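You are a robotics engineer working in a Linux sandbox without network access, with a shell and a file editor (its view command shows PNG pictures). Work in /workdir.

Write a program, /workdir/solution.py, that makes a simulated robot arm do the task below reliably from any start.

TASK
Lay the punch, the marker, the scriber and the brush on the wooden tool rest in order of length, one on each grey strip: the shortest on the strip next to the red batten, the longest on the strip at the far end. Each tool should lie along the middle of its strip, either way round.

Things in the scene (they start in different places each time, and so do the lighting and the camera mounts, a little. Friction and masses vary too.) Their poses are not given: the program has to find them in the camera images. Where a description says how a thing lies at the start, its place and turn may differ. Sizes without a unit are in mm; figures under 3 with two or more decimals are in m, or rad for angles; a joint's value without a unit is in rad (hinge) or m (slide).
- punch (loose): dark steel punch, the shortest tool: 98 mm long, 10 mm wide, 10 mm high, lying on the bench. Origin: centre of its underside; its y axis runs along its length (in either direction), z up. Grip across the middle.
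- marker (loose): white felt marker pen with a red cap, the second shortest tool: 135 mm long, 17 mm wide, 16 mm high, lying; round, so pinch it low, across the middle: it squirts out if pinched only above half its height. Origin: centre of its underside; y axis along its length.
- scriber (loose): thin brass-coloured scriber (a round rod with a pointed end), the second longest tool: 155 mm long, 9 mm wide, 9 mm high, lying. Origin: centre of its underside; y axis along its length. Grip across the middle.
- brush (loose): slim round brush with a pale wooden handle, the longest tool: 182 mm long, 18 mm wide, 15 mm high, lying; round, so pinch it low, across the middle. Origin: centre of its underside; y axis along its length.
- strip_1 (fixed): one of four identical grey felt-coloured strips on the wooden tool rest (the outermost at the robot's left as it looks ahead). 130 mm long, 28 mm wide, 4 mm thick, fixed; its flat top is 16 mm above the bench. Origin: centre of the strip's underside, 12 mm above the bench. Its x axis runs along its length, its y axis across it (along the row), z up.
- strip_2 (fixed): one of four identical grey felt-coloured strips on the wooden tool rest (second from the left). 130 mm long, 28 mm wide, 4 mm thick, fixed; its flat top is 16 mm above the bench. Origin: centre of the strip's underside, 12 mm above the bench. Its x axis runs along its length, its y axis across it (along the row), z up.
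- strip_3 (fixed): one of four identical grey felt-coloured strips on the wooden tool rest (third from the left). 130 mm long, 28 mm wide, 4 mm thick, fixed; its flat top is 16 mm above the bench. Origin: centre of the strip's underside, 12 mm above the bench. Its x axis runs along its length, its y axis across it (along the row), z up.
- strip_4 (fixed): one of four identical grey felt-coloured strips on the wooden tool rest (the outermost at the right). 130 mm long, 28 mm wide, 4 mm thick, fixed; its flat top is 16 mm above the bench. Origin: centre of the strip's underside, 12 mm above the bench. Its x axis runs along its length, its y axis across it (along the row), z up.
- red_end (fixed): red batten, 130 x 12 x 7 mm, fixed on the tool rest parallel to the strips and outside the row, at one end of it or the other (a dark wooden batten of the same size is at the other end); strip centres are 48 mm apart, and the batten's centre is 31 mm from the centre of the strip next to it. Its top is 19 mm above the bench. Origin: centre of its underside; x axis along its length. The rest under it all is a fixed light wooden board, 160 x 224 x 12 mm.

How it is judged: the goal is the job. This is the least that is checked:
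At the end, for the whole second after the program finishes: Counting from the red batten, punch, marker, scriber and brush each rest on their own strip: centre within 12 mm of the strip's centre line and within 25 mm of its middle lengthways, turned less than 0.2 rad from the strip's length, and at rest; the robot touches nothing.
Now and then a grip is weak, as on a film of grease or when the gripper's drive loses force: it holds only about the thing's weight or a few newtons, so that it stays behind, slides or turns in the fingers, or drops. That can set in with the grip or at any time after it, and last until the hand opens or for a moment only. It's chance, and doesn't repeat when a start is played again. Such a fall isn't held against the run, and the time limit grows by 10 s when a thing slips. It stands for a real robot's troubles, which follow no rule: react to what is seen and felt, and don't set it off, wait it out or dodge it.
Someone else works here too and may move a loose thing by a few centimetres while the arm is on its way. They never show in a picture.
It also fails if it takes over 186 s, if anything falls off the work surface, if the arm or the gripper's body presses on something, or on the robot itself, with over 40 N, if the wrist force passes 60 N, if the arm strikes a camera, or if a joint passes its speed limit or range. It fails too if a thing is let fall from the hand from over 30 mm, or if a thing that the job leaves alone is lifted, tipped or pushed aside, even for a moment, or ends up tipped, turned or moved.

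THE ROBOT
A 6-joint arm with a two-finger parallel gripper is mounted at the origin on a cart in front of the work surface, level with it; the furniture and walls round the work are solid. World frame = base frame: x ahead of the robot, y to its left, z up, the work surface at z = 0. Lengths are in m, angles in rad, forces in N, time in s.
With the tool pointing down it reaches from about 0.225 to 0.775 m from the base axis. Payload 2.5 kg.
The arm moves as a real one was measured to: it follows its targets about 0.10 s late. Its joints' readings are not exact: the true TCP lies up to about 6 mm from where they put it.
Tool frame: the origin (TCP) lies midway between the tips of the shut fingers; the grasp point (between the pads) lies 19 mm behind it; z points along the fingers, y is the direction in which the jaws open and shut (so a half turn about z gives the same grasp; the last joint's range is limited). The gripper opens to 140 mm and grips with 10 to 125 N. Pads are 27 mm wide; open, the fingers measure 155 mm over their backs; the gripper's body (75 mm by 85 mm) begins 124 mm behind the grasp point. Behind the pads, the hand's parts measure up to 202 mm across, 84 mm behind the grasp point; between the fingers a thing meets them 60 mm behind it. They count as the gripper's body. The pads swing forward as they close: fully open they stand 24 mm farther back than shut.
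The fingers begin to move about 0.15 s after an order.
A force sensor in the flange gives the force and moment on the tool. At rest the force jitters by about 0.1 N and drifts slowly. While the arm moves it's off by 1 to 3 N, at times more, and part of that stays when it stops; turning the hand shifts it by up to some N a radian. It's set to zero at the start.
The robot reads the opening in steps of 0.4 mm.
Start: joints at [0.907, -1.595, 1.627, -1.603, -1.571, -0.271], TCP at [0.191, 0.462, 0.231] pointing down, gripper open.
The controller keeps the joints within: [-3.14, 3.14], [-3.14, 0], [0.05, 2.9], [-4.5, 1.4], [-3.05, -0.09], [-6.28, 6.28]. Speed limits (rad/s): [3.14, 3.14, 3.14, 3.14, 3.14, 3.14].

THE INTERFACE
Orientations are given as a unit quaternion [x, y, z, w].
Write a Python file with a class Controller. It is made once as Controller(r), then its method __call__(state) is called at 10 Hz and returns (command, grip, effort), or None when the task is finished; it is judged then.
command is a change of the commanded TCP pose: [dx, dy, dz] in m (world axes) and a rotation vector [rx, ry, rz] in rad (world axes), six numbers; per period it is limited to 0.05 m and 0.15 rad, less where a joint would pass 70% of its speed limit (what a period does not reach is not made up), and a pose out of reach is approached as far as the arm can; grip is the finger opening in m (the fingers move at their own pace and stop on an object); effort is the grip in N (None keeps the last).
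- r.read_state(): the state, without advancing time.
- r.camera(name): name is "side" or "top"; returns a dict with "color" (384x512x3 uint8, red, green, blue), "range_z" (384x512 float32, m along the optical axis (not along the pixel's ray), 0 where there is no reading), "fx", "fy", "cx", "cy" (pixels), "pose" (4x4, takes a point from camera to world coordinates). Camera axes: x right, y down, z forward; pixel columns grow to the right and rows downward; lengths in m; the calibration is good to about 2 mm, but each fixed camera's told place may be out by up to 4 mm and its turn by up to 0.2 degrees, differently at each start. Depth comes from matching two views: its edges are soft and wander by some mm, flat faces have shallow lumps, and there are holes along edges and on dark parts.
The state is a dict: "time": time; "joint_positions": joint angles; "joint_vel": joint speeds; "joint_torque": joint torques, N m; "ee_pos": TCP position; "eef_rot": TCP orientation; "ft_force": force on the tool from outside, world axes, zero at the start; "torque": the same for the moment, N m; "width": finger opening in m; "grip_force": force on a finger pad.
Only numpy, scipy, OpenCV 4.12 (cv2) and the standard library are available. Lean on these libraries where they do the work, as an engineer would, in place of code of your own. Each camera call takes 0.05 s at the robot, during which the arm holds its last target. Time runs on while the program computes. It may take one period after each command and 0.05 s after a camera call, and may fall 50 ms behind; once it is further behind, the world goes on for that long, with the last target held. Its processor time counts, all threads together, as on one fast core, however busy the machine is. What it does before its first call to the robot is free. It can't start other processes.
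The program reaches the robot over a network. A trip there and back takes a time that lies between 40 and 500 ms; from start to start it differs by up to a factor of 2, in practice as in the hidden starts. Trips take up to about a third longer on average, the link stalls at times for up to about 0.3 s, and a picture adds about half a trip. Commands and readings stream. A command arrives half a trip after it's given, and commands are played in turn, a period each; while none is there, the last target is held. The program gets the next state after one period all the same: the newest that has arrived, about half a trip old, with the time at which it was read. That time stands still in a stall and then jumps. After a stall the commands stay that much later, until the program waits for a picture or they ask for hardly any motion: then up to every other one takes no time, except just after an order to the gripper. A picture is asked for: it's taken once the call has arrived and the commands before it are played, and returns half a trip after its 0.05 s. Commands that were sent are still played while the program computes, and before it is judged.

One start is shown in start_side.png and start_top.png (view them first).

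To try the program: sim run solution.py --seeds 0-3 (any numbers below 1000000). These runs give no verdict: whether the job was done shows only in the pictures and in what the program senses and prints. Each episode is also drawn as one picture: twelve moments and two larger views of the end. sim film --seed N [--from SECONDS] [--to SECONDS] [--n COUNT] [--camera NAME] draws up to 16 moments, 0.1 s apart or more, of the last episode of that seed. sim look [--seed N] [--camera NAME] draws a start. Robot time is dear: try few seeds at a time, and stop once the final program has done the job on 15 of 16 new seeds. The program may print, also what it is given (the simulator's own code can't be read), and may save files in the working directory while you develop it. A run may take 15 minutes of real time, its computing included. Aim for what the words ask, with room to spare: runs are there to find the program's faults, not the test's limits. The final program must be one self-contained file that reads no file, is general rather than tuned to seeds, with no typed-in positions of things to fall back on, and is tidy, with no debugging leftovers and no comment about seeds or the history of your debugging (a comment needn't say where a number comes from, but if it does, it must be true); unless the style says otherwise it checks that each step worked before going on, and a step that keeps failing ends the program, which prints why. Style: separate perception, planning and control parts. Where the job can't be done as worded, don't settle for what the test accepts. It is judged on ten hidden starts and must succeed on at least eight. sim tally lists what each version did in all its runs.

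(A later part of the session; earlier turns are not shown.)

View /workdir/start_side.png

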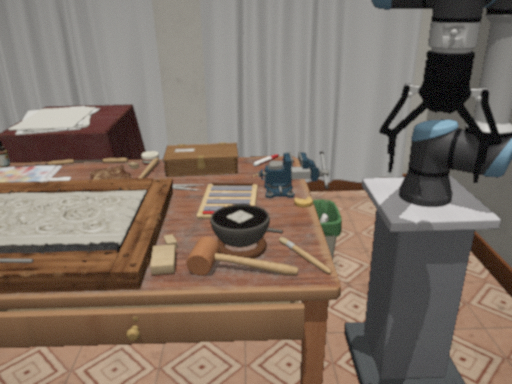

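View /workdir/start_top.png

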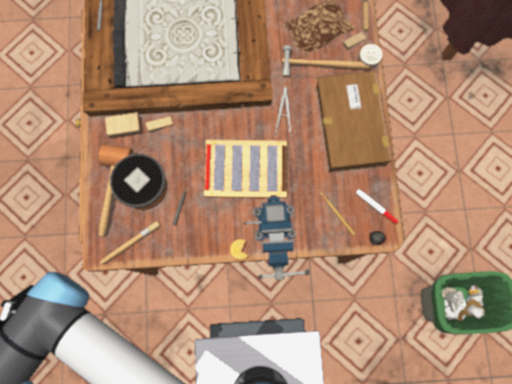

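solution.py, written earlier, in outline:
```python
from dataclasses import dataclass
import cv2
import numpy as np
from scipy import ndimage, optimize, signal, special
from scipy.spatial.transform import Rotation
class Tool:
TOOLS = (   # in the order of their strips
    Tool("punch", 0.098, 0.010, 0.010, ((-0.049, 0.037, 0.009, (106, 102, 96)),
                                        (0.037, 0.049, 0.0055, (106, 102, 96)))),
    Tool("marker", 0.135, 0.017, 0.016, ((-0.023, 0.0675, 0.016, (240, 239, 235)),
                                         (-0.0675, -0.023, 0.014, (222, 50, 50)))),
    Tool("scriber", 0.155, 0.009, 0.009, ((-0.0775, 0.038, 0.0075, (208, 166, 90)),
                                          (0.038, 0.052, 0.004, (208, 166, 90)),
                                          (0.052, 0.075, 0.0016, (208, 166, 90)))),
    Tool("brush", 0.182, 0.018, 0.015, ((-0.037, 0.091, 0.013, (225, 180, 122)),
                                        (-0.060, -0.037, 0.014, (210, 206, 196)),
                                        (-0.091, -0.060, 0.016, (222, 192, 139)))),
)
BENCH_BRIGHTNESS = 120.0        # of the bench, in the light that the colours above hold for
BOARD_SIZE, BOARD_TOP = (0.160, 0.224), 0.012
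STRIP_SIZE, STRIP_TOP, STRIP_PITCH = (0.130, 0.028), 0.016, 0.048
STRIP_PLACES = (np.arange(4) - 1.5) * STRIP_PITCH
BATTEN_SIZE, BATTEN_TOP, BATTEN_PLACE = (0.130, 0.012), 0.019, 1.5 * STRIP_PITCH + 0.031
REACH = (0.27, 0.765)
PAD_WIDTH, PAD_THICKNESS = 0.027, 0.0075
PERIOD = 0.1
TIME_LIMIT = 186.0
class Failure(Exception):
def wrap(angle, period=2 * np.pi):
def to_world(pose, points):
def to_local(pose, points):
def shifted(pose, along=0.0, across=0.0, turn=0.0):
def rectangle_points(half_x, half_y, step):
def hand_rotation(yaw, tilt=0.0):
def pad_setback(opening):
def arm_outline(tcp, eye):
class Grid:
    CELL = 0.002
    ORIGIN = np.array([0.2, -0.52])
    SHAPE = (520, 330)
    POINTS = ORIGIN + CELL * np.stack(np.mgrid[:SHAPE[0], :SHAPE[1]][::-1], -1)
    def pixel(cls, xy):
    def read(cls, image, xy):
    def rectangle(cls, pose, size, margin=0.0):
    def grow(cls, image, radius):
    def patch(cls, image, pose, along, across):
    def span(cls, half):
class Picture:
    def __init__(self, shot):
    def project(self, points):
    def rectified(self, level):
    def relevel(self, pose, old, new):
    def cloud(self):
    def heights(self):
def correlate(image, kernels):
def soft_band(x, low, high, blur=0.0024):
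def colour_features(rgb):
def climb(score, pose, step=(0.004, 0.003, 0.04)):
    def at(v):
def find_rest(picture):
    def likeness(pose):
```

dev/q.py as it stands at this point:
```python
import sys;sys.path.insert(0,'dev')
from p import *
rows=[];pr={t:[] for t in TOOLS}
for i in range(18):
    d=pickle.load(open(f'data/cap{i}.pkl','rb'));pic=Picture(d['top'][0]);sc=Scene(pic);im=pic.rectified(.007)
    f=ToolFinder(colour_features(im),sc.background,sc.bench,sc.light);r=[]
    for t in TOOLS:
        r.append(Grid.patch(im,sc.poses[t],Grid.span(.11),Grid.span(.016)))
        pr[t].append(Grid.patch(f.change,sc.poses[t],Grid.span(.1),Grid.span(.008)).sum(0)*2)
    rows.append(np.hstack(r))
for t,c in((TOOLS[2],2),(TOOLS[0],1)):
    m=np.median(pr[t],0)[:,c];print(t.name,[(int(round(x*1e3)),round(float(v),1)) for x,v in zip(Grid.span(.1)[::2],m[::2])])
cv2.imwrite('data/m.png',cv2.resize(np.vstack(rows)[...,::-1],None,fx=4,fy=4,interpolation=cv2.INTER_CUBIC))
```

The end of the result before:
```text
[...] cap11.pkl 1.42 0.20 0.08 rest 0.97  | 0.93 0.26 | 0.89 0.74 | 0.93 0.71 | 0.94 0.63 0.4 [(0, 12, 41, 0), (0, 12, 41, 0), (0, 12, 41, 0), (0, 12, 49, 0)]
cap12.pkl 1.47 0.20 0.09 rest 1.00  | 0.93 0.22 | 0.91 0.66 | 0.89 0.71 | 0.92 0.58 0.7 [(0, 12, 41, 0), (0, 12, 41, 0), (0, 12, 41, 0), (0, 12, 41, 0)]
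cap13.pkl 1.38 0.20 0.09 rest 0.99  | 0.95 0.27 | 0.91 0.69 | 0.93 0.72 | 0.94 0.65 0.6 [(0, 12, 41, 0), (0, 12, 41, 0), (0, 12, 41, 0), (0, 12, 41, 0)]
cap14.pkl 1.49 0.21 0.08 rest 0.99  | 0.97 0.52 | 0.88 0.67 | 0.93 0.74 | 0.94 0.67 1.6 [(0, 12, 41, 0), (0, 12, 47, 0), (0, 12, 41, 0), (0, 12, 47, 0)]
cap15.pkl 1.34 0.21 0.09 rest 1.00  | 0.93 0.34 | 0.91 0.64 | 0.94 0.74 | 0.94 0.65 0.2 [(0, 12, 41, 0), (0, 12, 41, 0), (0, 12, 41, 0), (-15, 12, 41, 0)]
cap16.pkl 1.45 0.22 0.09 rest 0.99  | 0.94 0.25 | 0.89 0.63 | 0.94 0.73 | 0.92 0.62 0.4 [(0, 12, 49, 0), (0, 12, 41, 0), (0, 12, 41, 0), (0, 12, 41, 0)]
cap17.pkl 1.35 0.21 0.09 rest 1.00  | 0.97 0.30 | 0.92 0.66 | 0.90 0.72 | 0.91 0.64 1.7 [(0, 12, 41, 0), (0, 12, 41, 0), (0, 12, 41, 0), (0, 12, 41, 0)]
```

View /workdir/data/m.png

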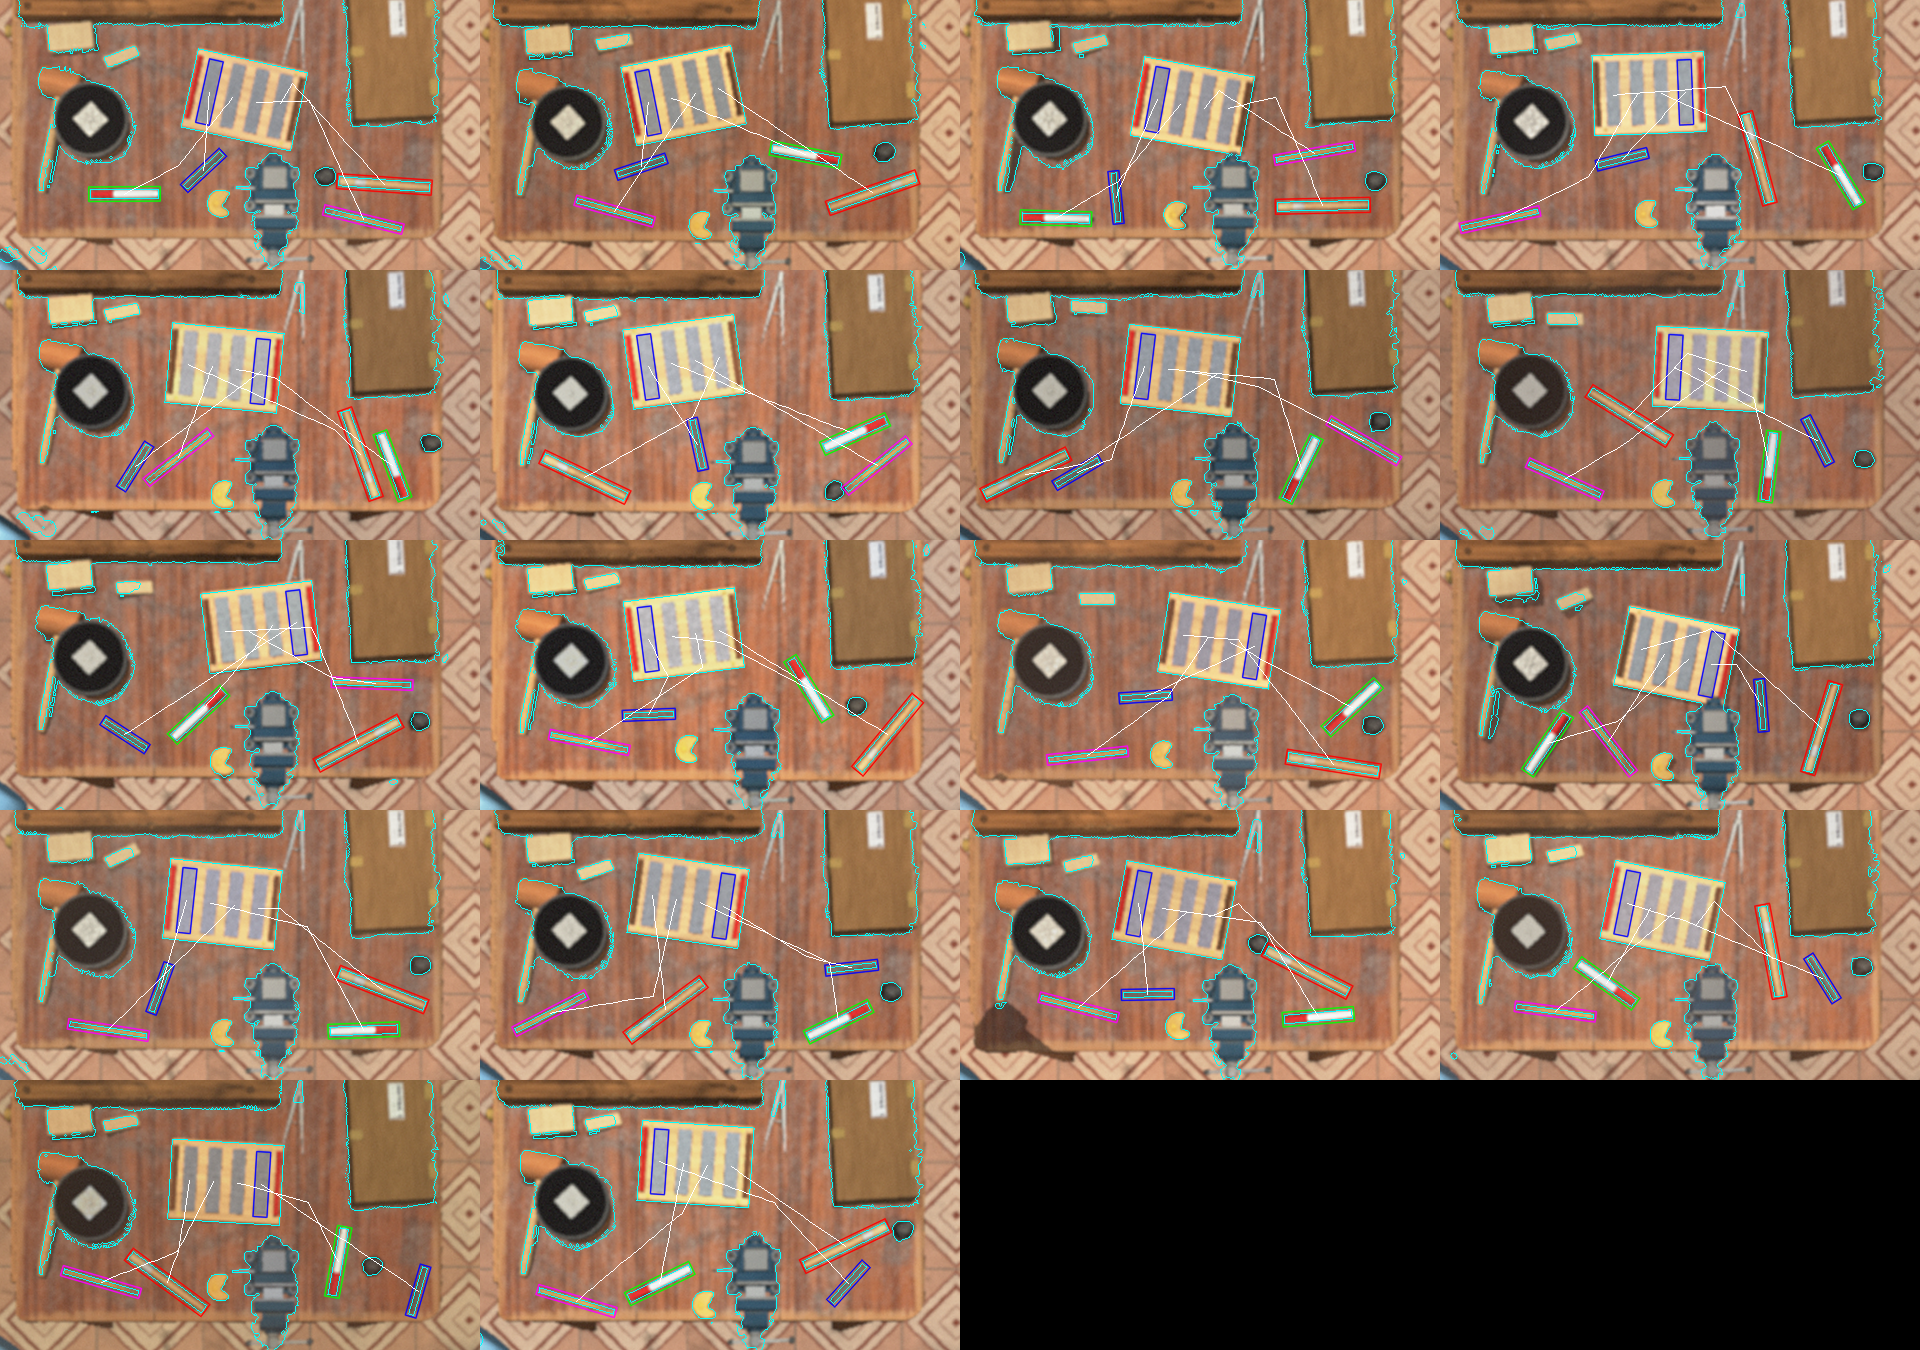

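```bash
cd /workdir; cat > dev/tail.py <<'E'

import pickle as _pk, os as _os
np.set_printoptions(precision=1,suppress=True,linewidth=200)
_C=Controller;_L={'st':[],'pics':[]};_id=_os.urandom(3).hex()
_up=Scene.update
def _upd(self,pic,tcp):
    before=dict(self.poses);_sc.clear();seen=_up(self,pic,tcp)
    _L['pics'].append((_L['st'][-1][0]['time'],dict(color=pic.colour,range_z=pic.depth,fx=pic.focal[0],fy=pic.focal[1],cx=pic.centre[0],cy=pic.centre[1],pose=np.c_[pic.axes,pic.eye]),tcp,{t.name:p for t,p in self.poses.items()}))
    o=[]
    for t in TOOLS:
        if t in seen:
            m=self.misfit(t);mv=np.linalg.norm(before[t][:2]-self.poses[t][:2])*1e3 if before[t] is not None else -1
            o.append(f'{t.name}({_sc[t]:.2f})'+(f' fit {m[0]*1e3:.1f},{m[1]*1e3:.1f},{m[2]:.3f}' if abs(m[1])<.03 and abs(m[0])<.05 else f' mv {mv:.0f}' if abs(mv)>3 or mv<0 else ''))
        elif self.poses[t] is None: o.append(f'{t.name} LOST({_sc.get(t,0):.2f})')
    print('      look',tcp*1e3,'; '.join(o));return seen
Scene.update=_upd
_sc={}
def _w(f):
    def g(self,tool,*a):
        r=f(self,tool,*a);_sc[tool]=r[1];return r
    return g
ToolFinder.near=_w(ToolFinder.near);ToolFinder.anywhere=_w(ToolFinder.anywhere)
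_fd=Arm.feel_down
def _fdn(self,c,l,*a,**k):
    t=self.state['time'];z=yield from _fd(self,c,l,*a,**k)
    print(f"      touch {None if z is None else round(z*1e3,1)} (low {l*1e3:.1f}) at {self.place[:2]*1e3} {t:.1f}-{self.state['time']:.1f} w {self.state['width']*1e3:.1f} gf {self.state['grip_force']:.0f}");return z
Arm.feel_down=_fdn
_ff=find_fingertips
def find_fingertips(pic,tcp,rot,op):
    r=_ff(pic,tcp,rot,op);_L['cal']=(pic.colour,pic.project(tcp),r);print('      tips',None if r is None else r*1e3);return r
class Controller(_C):
    def __call__(self,st):
        _L['st'].append((st,self.arm.target.copy(),self.arm.opening))
        try: o=_C.__call__(self,st)
        except Exception:
            import traceback;print(traceback.format_exc());o=None
        if o is None:
            print('id',_id,'offset',self.arm.offset*1e3);_pk.dump(_L,open(f'/workdir/data/run_{_id}.pkl','wb'))
        return o
E
cat > dev/go.sh <<'E'
cd /workdir; cat solution.py dev/tail.py > dev/dbg.py; sim run dev/dbg.py --seeds $1
E
bash dev/go.sh 0-1
```

```text
seed 0: ran (73.98 s, 1.65 s of it while the program computed)
  peaks (forces smoothed over 0.04 s; joint_speed as a share of its limit): {'wrist_N': 35.6, 'joint_speed': 0.54}
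  printed:
          tips [ 6.8 -4. ]
          touch 11.1 (low 6.0) at [604.6  -6.9] 7.2-11.5 w 40.4 gf 5
          look [627.9  47.3  60. ] punch(0.93); marker(0.97); scriber(0.79); brush(0.93)
          touch -0.2 (low -9.6) at [477.7  72.5] 14.3-17.4 w 34.0 gf 7
          touch 17.2 (low 13.0) at [634.7  60.2] 20.4-22.5 w 7.9 gf 31
      24.0 s  laid the punch
          look [305.9 279.9  60. ] punch(0.95) fit 0.3,-0.6,-0.015; marker(0.97); scriber(0.87); brush(0.93)
          touch -0.5 (low -10.1) at [430.9 229.9] 27.5-32.2 w 41.2 gf 5
          touch 17.4 (low 13.0) at [624.4  13.3] 36.4-38.4 w 13.6 gf 31
      39.9 s  laid the marker
          look [ 550.3 -339.8  108.9] punch(0.95) fit 0.3,-0.6,-0.015; marker(0.98) fit -4.9,-1.8,-0.004; scriber(0.88); brush(0.87)
          touch -0.8 (low -10.2) at [ 450.3 -289.8] 43.8-48.0 w 42.0 gf 6
          touch 17.2 (low 13.0) at [612.6 -82.4] 52.4-54.6 w 12.1 gf 30
      56.1 s  laid the brush
          look [ 480.  -347.6   60. ] punch(0.95) fit 0.7,-0.6,-0.013; marker(0.98) fit -4.9,-1.8,-0.004; scriber(0.85) mv 6; brush(0.98) fit -11.3,-0.5,-0.011
          touch -0.1 (low -9.5) at [ 381.6 -241.7] 59.9-62.8 w 32.9 gf 9
          touch 17.4 (low 13.0) at [614.1 -33.6] 67.2-69.4 w 6.8 gf 31
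      71.0 s  laid the scriber
          look [ 539.1 -183.6   60. ] punch(0.95) fit 0.3,-0.6,-0.014; marker(0.98) fit -4.9,-1.8,-0.004; scriber(0.99) fit 9.2,-1.2,-0.022; brush(0.98) fit -11.3,-0.5,-0.011
      72.0 s  done: all four tools lie on their strips
    id 8784dd offset [-5.8  3.9 -3.9]
seed 1: ran (77.58 s, 1.55 s of it while the program computed)
  peaks (forces smoothed over 0.04 s; joint_speed as a share of its limit): {'wrist_N': 34.25, 'joint_speed': 0.46}
  printed:
          tips [-2.3  3. ]
          touch 11.2 (low 6.0) at [612.9  69.1] 7.4-12.3 w 40.4 gf 4
          look [385.4 257.1  60. ] punch(0.90); marker(0.96); brush(0.92)
          touch -0.3 (low -9.6) at [485.7 156.3] 16.0-19.6 w 34.0 gf 7
          touch 17.2 (low 13.0) at [613.5 142.6] 23.3-25.5 w 7.9 gf 31
      27.1 s  laid the punch
          look [271.6 259.1  60. ] punch(0.94) fit -3.5,0.2,-0.018; marker(0.96); scriber(0.92); brush(0.92)
          touch -0.1 (low -9.5) at [396.7 209.6] 30.4-33.6 w 32.9 gf 7
          touch 17.2 (low 13.0) at [632.3  48.5] 37.8-40.2 w 6.8 gf 30
      41.7 s  laid the scriber
          look [ 609.5 -196.9  109.6] punch(0.95) fit -3.3,0.2,-0.018; marker(0.94); scriber(0.98) fit -7.3,1.1,-0.020
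          touch -0.8 (low -10.1) at [ 509.3 -171.9] 45.7-50.4 w 41.2 gf 6
          touch 17.2 (low 13.0) at [622.9  95.5] 54.3-56.8 w 13.6 gf 30
      58.3 s  laid the marker
          look [ 333.7 -356.1   60. ] punch(0.95) fit -3.1,0.2,-0.018; marker(0.98) fit -5.1,0.7,0.005; scriber(0.98) fit -7.3,1.1,-0.020; brush(0.92)
          touch -0.9 (low -10.2) at [ 433.7 -306.2] 62.4-67.1 w 42.0 gf 4
          touch 19.2 (low 13.0) at [641.7   1.4] 71.3-73.0 w 11.7 gf 35
      74.5 s  laid the brush
          look [ 666.7 -123.6   60. ] punch(0.94) fit -3.4,0.2,-0.017; marker(0.98) fit -5.1,0.7,0.002; scriber(0.98) fit -7.3,1.1,-0.020; brush(0.95) fit -7.5,0.1,-0.014
      75.5 s  done: all four tools lie on their strips
    id 908b44 offset [ 3.4 -2.8 -3.8]
seed 0 drawn, picture: /workdir/pics/film_21_0.png
seed 1 drawn, picture: /workdir/pics/film_21_1.png
2 run
```

View /workdir/pics/film_21_0.png

```bash
cd /workdir; cat > dev/r.py <<'E'
import sys,pickle;sys.path.insert(0,'.')
from solution import *
np.set_printoptions(precision=1,suppress=True,linewidth=200)
L=pickle.load(open(f'data/run_{sys.argv[1]}.pkl','rb'))
if len(sys.argv)>2:
    for st,p,g in L['st']:
        if float(sys.argv[2])<=st['time']<=float(sys.argv[3]): print(round(st['time'],2),p*1e3,st['ee_pos']*1e3,st['ft_force'],round(g*1e3,1),round(st['width']*1e3,1),round(st['grip_force'],1))
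    sys.exit()
F=np.array([np.linalg.norm(s[0]['ft_force']) for s in L['st']]);T=np.array([s[0]['time'] for s in L['st']])
print([(round(T[i],1),round(F[i])) for i in signal.find_peaks(F,height=12,distance=10)[0]])
ims=[]
for t,shot,tcp,poses in L['pics']:
    pic=Picture(shot);im=pic.rectified(.007)[...,::-1].copy();h=np.zeros(Grid.SHAPE,'u1')
    for x,y,r in arm_outline(tcp[None],pic.eye)[0]: cv2.circle(h,np.rint(Grid.pixel(np.array([x,y]))).astype(int).tolist(),round(r/.002),1,-1)
    cv2.drawContours(im,cv2.findContours(h,cv2.RETR_LIST,1)[0],-1,(0,255,255),1)
    for tl in TOOLS:
        if poses[tl.name] is not None:
            q=to_world(poses[tl.name],np.array([tl.length+.008,tl.width+.012])/2*[[1,1],[-1,1],[-1,-1],[1,-1]]);cv2.polylines(im,[np.rint(Grid.pixel(q)*16).astype('i4')],True,(0,255,0),1,cv2.LINE_AA,4)
    im=cv2.rotate(im,cv2.ROTATE_90_COUNTERCLOCKWISE)[:,::-1].copy();cv2.putText(im,f'{t:.1f}',(5,20),0,.6,(255,255,255),2);ims.append(im)
c,p,r=L['cal'];z=cv2.resize(cv2.getRectSubPix(c,(65,41),tuple(map(float,p)))[...,::-1],(520,330),interpolation=cv2.INTER_CUBIC);cv2.circle(z,(260,165),3,(0,255,0),-1);ims.append(z)
while len(ims)%3: ims.append(ims[0]*0)
cv2.imwrite('data/m.png',np.vstack([np.hstack(ims[i:i+3]) for i in range(0,len(ims),3)]))
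E
python3 dev/r.py 908b44;python3 dev/r.py 908b44 71 74.5; python3 dev/r.py 8784dd; python3 dev/r.py 8784dd 16.5 19.5
```

View /workdir/data/m.png

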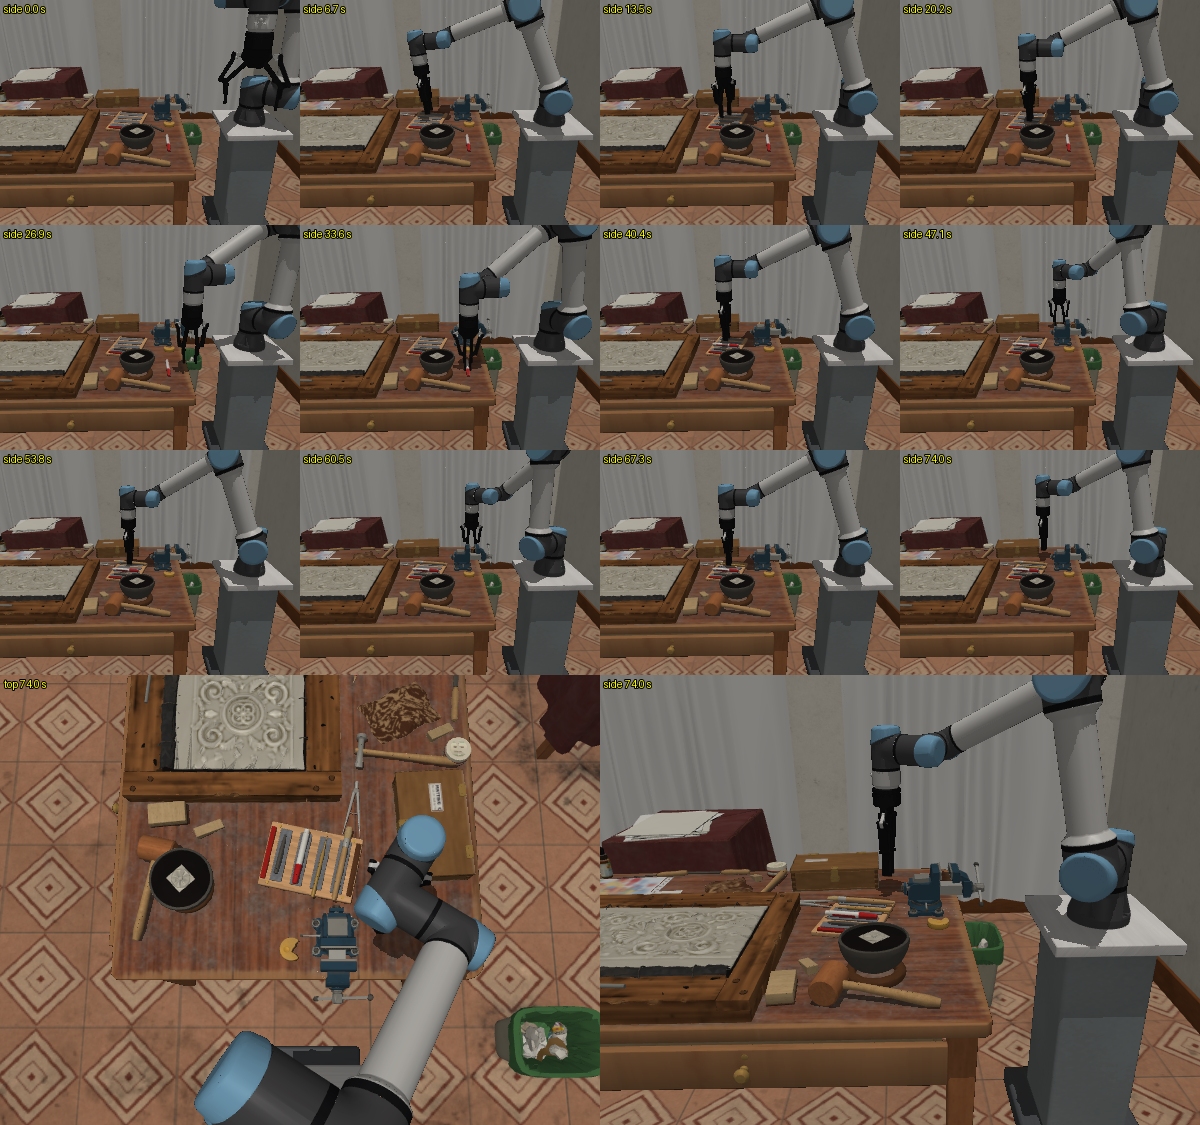

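```text
[(np.float64(12.5), 20), (np.float64(15.4), 13), (np.float64(19.9), 35), (np.float64(25.8), 13), (np.float64(33.8), 31), (np.float64(40.4), 18), (np.float64(50.6), 27), (np.float64(57.1), 17), (np.float64(67.3), 33), (np.float64(69.9), 13), (np.float64(75.2), 13)]
71.03 [644.   -3.   28.6] [606.8 -58.3  38.2] [-4.1 10.1 -0.3] 0.0 11.7 34.8
71.13 [645.1  -1.4  22.6] [618.  -41.7  38.2] [-3.4  8.6  0.2] 0.0 11.7 34.8
71.22 [645.1  -1.4  20.2] [628.1 -26.8  38. ] [-3.   8.5 -0.5] 0.0 11.7 34.8
71.33 [645.1  -1.4  20.2] [637.7 -12.6  34.9] [-2.2 10.3  0.8] 0.0 11.7 34.8
71.42 [645.1  -1.4  20.2] [642.6  -5.   29.9] [-1.4 10.9  0.1] 0.0 11.7 34.8
71.49 [645.1  -1.4  20.2] [644.2  -2.6  26. ] [-0.9 11.2 -0.2] 0.0 11.7 34.8
71.62 [645.1  -1.4  20.2] [644.9  -1.4  21. ] [-1.1 10.2 -0.3] 0.0 11.7 34.8
71.72 [645.1  -1.4  20.2] [645.   -1.3  20.1] [-1.1  9.9  0.2] 0.0 11.7 34.8
71.82 [645.1  -1.4  19.4] [645.   -1.4  20.1] [-1.2 10.   0.4] 0.0 11.7 34.8
71.92 [645.1  -1.4  18.6] [645.1  -1.4  20.2] [-1.2 10.1  0.5] 0.0 11.7 34.8
72.03 [645.1  -1.4  17.8] [645.1  -1.4  20.2] [-1.2 10.2  0.4] 0.0 11.7 34.8
72.07 [645.1  -1.4  17.2] [645.1  -1.4  20.2] [-1.2 10.   0.4] 0.0 11.7 34.8
72.22 [645.1  -1.4  17.2] [645.1  -1.4  19.5] [-1.6 10.1  0.4] 0.0 11.7 34.8
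72.32 [645.1  -1.4  16.5] [645.1  -1.4  18.8] [-1.5  9.9  0.3] 0.0 11.7 34.8
72.43 [645.1  -1.4  15.8] [645.1  -1.4  17.9] [-1.3 10.1 -0. ] 0.0 11.7 34.8
72.53 [645.1  -1.4  15. ] [645.   -1.4  17.3] [-1.6 10.2  0.6] 0.0 11.7 34.8
72.63 [645.1  -1.4  15. ] [645.1  -1.4  17.1] [-1.4 10.1  0.8] 0.0 11.7 34.8
72.73 [645.1  -1.4  15. ] [645.1  -1.4  16.6] [-1.2 10.1  0.7] 0.0 11.7 34.8
72.82 [645.1  -1.4  14.9] [645.1  -1.4  16. ] [-1.6 10.2  1.8] 0.0 11.7 34.9
72.93 [645.1  -1.4  14.5] [645.2  -1.4  15.4] [-2.  10.6  3.8] 0.0 11.7 35.1
73.01 [645.1  -1.4  15.7] [645.2  -1.4  15.3] [-2.  10.4  4.4] 0.0 11.7 35.1
73.13 [645.1  -1.4  15.7] [645.2  -1.4  15.3] [-2.4 10.6  4.5] 0.0 11.7 35.1
73.22 [645.1  -1.4  15.7] [645.2  -1.4  15.2] [-2.5 10.5  4.7] 15.7 11.7 35.1
73.33 [645.1  -1.4  15.7] [645.3  -1.4  15. ] [-2.  10.5  4.8] 19.7 11.7 35.2
73.44 [645.1  -1.4  15.7] [645.2  -1.4  15.6] [-2.1 10.4  2.1] 23.7 11.7 34.9
73.5 [645.1  -1.4  15.7] [645.2  -1.4  15.8] [-1.7 10.3  1.6] 23.7 11.7 34.9
73.63 [645.1  -1.4  15.7] [645.2  -1.4  15.8] [-1.6 10.4  0.4] 23.7 14.7 0.0
73.69 [645.1  -1.4  15.7] [645.1  -1.4  15.7] [-1.5 10.2  0.4] 23.7 15.9 0.0
73.83 [645.1  -1.4  15.7] [645.1  -1.4  15.7] [-1.4 10.   0.1] 23.7 21.9 0.0
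73.92 [645.1  -1.4  17.7] [645.1  -1.4  15.7] [-1.4 10.3  0.1] 23.7 23.8 0.0
74.02 [645.1  -1.4  21.7] [645.1  -1.4  15.7] [-1.4 10.2  0.3] 23.7 23.8 0.0
74.12 [645.1  -1.4  27.7] [645.1  -1.4  15.7] [-1.3 10.3  0.3] 23.7 23.8 0.0
74.23 [645.1  -1.4  32.3] [645.   -1.4  15.8] [-1.3 10.2  0.2] 23.7 23.8 0.0
74.34 [645.1  -1.4  35. ] [645.   -1.4  17.8] [-2.  10.6 -0.9] 23.7 23.8 0.0
74.42 [645.1  -1.4  35.7] [645.   -1.4  20.5] [-1.6  9.9 -0.5] 23.7 23.8 0.0
[(np.float64(11.7), 21), (np.float64(13.6), 16), (np.float64(14.6), 14), (np.float64(15.6), 15), (np.float64(17.6), 29), (np.float64(19.1), 15), (np.float64(22.7), 14), (np.float64(24.6), 12), (np.float64(25.6), 17), (np.float64(27.2), 18), (np.float64(29.2), 17), (np.float64(31.0), 17), (np.float64(32.5), 29), (np.float64(33.7), 17), (np.float64(35.2), 17), (np.float64(38.6), 17), (np.float64(48.2), 30), (np.float64(52.0), 12), (np.float64(54.8), 14), (np.float64(63.0), 38), (np.float64(66.7), 12), (np.float64(69.6), 15)]
16.54 [472.   76.4  -2.6] [472.   76.4  -1.4] [  5.3 -13.2   0.3] 34.0 34.0 0.0
16.68 [472.   76.4  -3. ] [472.   76.4  -2.3] [  5.3 -13.    0.3] 34.0 34.0 0.0
16.77 [472.   76.4  -3.4] [471.9  76.4  -2.5] [  5.2 -13.    0.3] 34.0 34.0 0.0
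16.87 [472.   76.4  -3.8] [472.   76.4  -2.6] [  5.3 -13.    0.2] 34.0 34.0 0.0
16.98 [472.   76.4  -4.2] [472.   76.4  -2.9] [  5.1 -13.3   0.2] 34.0 34.0 0.0
17.05 [472.   76.4  -4.6] [472.   76.4  -3.2] [  5.4 -13.4   0.4] 34.0 34.0 0.0
17.18 [472.   76.4  -4.9] [472.   76.4  -3.7] [  5.3 -13.1   0.5] 34.0 34.0 0.0
17.27 [472.   76.4  -5.3] [472.   76.4  -4. ] [  3.9 -12.9   5.1] 34.0 34.0 2.4
17.38 [472.   76.4  -3.7] [472.   76.4  -4.2] [ -0.3 -12.7  14.6] 34.0 34.0 7.2
17.48 [472.   76.4  -3.3] [472.1  76.4  -4.2] [ -3.9 -12.1  22.4] 34.0 34.0 11.1
17.56 [472.   76.4  -2.9] [472.1  76.4  -4.2] [ -6.  -12.4  26. ] 34.0 34.0 13.0
17.68 [472.   76.4  -2.4] [472.   76.4  -3.8] [  5.  -13.5  -0.2] 34.0 34.0 0.0
17.77 [472.   76.4  -2.4] [472.   76.4  -3.4] [  5.2 -13.1  -0. ] 34.0 34.0 0.0
17.88 [472.   76.4  -2.4] [472.   76.4  -2.9] [  5.2 -13.   -0.3] 27.0 34.0 0.0
17.95 [472.   76.4  -2.4] [472.   76.4  -2.6] [  5.2 -12.9   0. ] 20.0 34.0 0.0
18.04 [472.   76.4  -2.4] [472.   76.4  -2.4] [  5.4 -13.1   0. ] 13.0 34.0 0.0
18.17 [472.   76.4  -2.4] [472.   76.4  -2.4] [  5.5 -12.9   0.1] 6.0 33.3 0.0
18.27 [472.   76.4  -2.4] [472.   76.4  -2.4] [  5.3 -13.1  -0.1] 0.0 24.6 0.0
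18.37 [472.   76.4  -2.4] [472.   76.4  -2.4] [  5.3 -13.2   0.1] 0.0 19.3 0.0
18.38 [472.   76.4  -2.4] [472.   76.4  -2.4] [  5.3 -13.    0.1] 0.0 17.8 0.0
18.57 [472.   76.4  -2.4] [472.1  76.4  -2.3] [  5.3 -13.1   2.4] 0.0 7.9 30.4
18.66 [472.   76.4  -2.4] [472.1  76.4  -2.3] [  5.5 -13.    1.9] 0.0 7.9 30.4
18.76 [472.   76.4  -2.4] [472.1  76.4  -2.3] [  5.2 -12.9   2.2] 0.0 7.9 30.4
18.88 [472.   76.4  -2.4] [472.1  76.4  -2.3] [  5.2 -13.1   2.1] 0.0 7.9 30.4
18.97 [472.   76.4   2.6] [472.1  76.4  -2.3] [  5.1 -12.8   2.2] 0.0 7.9 30.4
19.07 [472.   76.4  12.6] [472.1  76.4  -2.3] [  5.4 -13.3   2.2] 0.0 7.9 30.4
19.18 [473.9  76.3  26.1] [472.   76.4  -2.2] [  5.1 -12.9  -1.1] 0.0 7.9 30.2
19.27 [482.5  75.6  34.6] [471.8  76.4   0.4] [  4.9 -13.2  -2. ] 0.0 7.9 30.2
19.38 [497.8  74.4  38.1] [471.8  76.4   8.8] [  4.7 -13.4  -2.6] 0.0 7.9 30.2
19.46 [517.7  72.8  38.1] [472.9  76.3  18.6] [  4.  -12.9  -1. ] 0.0 7.9 30.2
```

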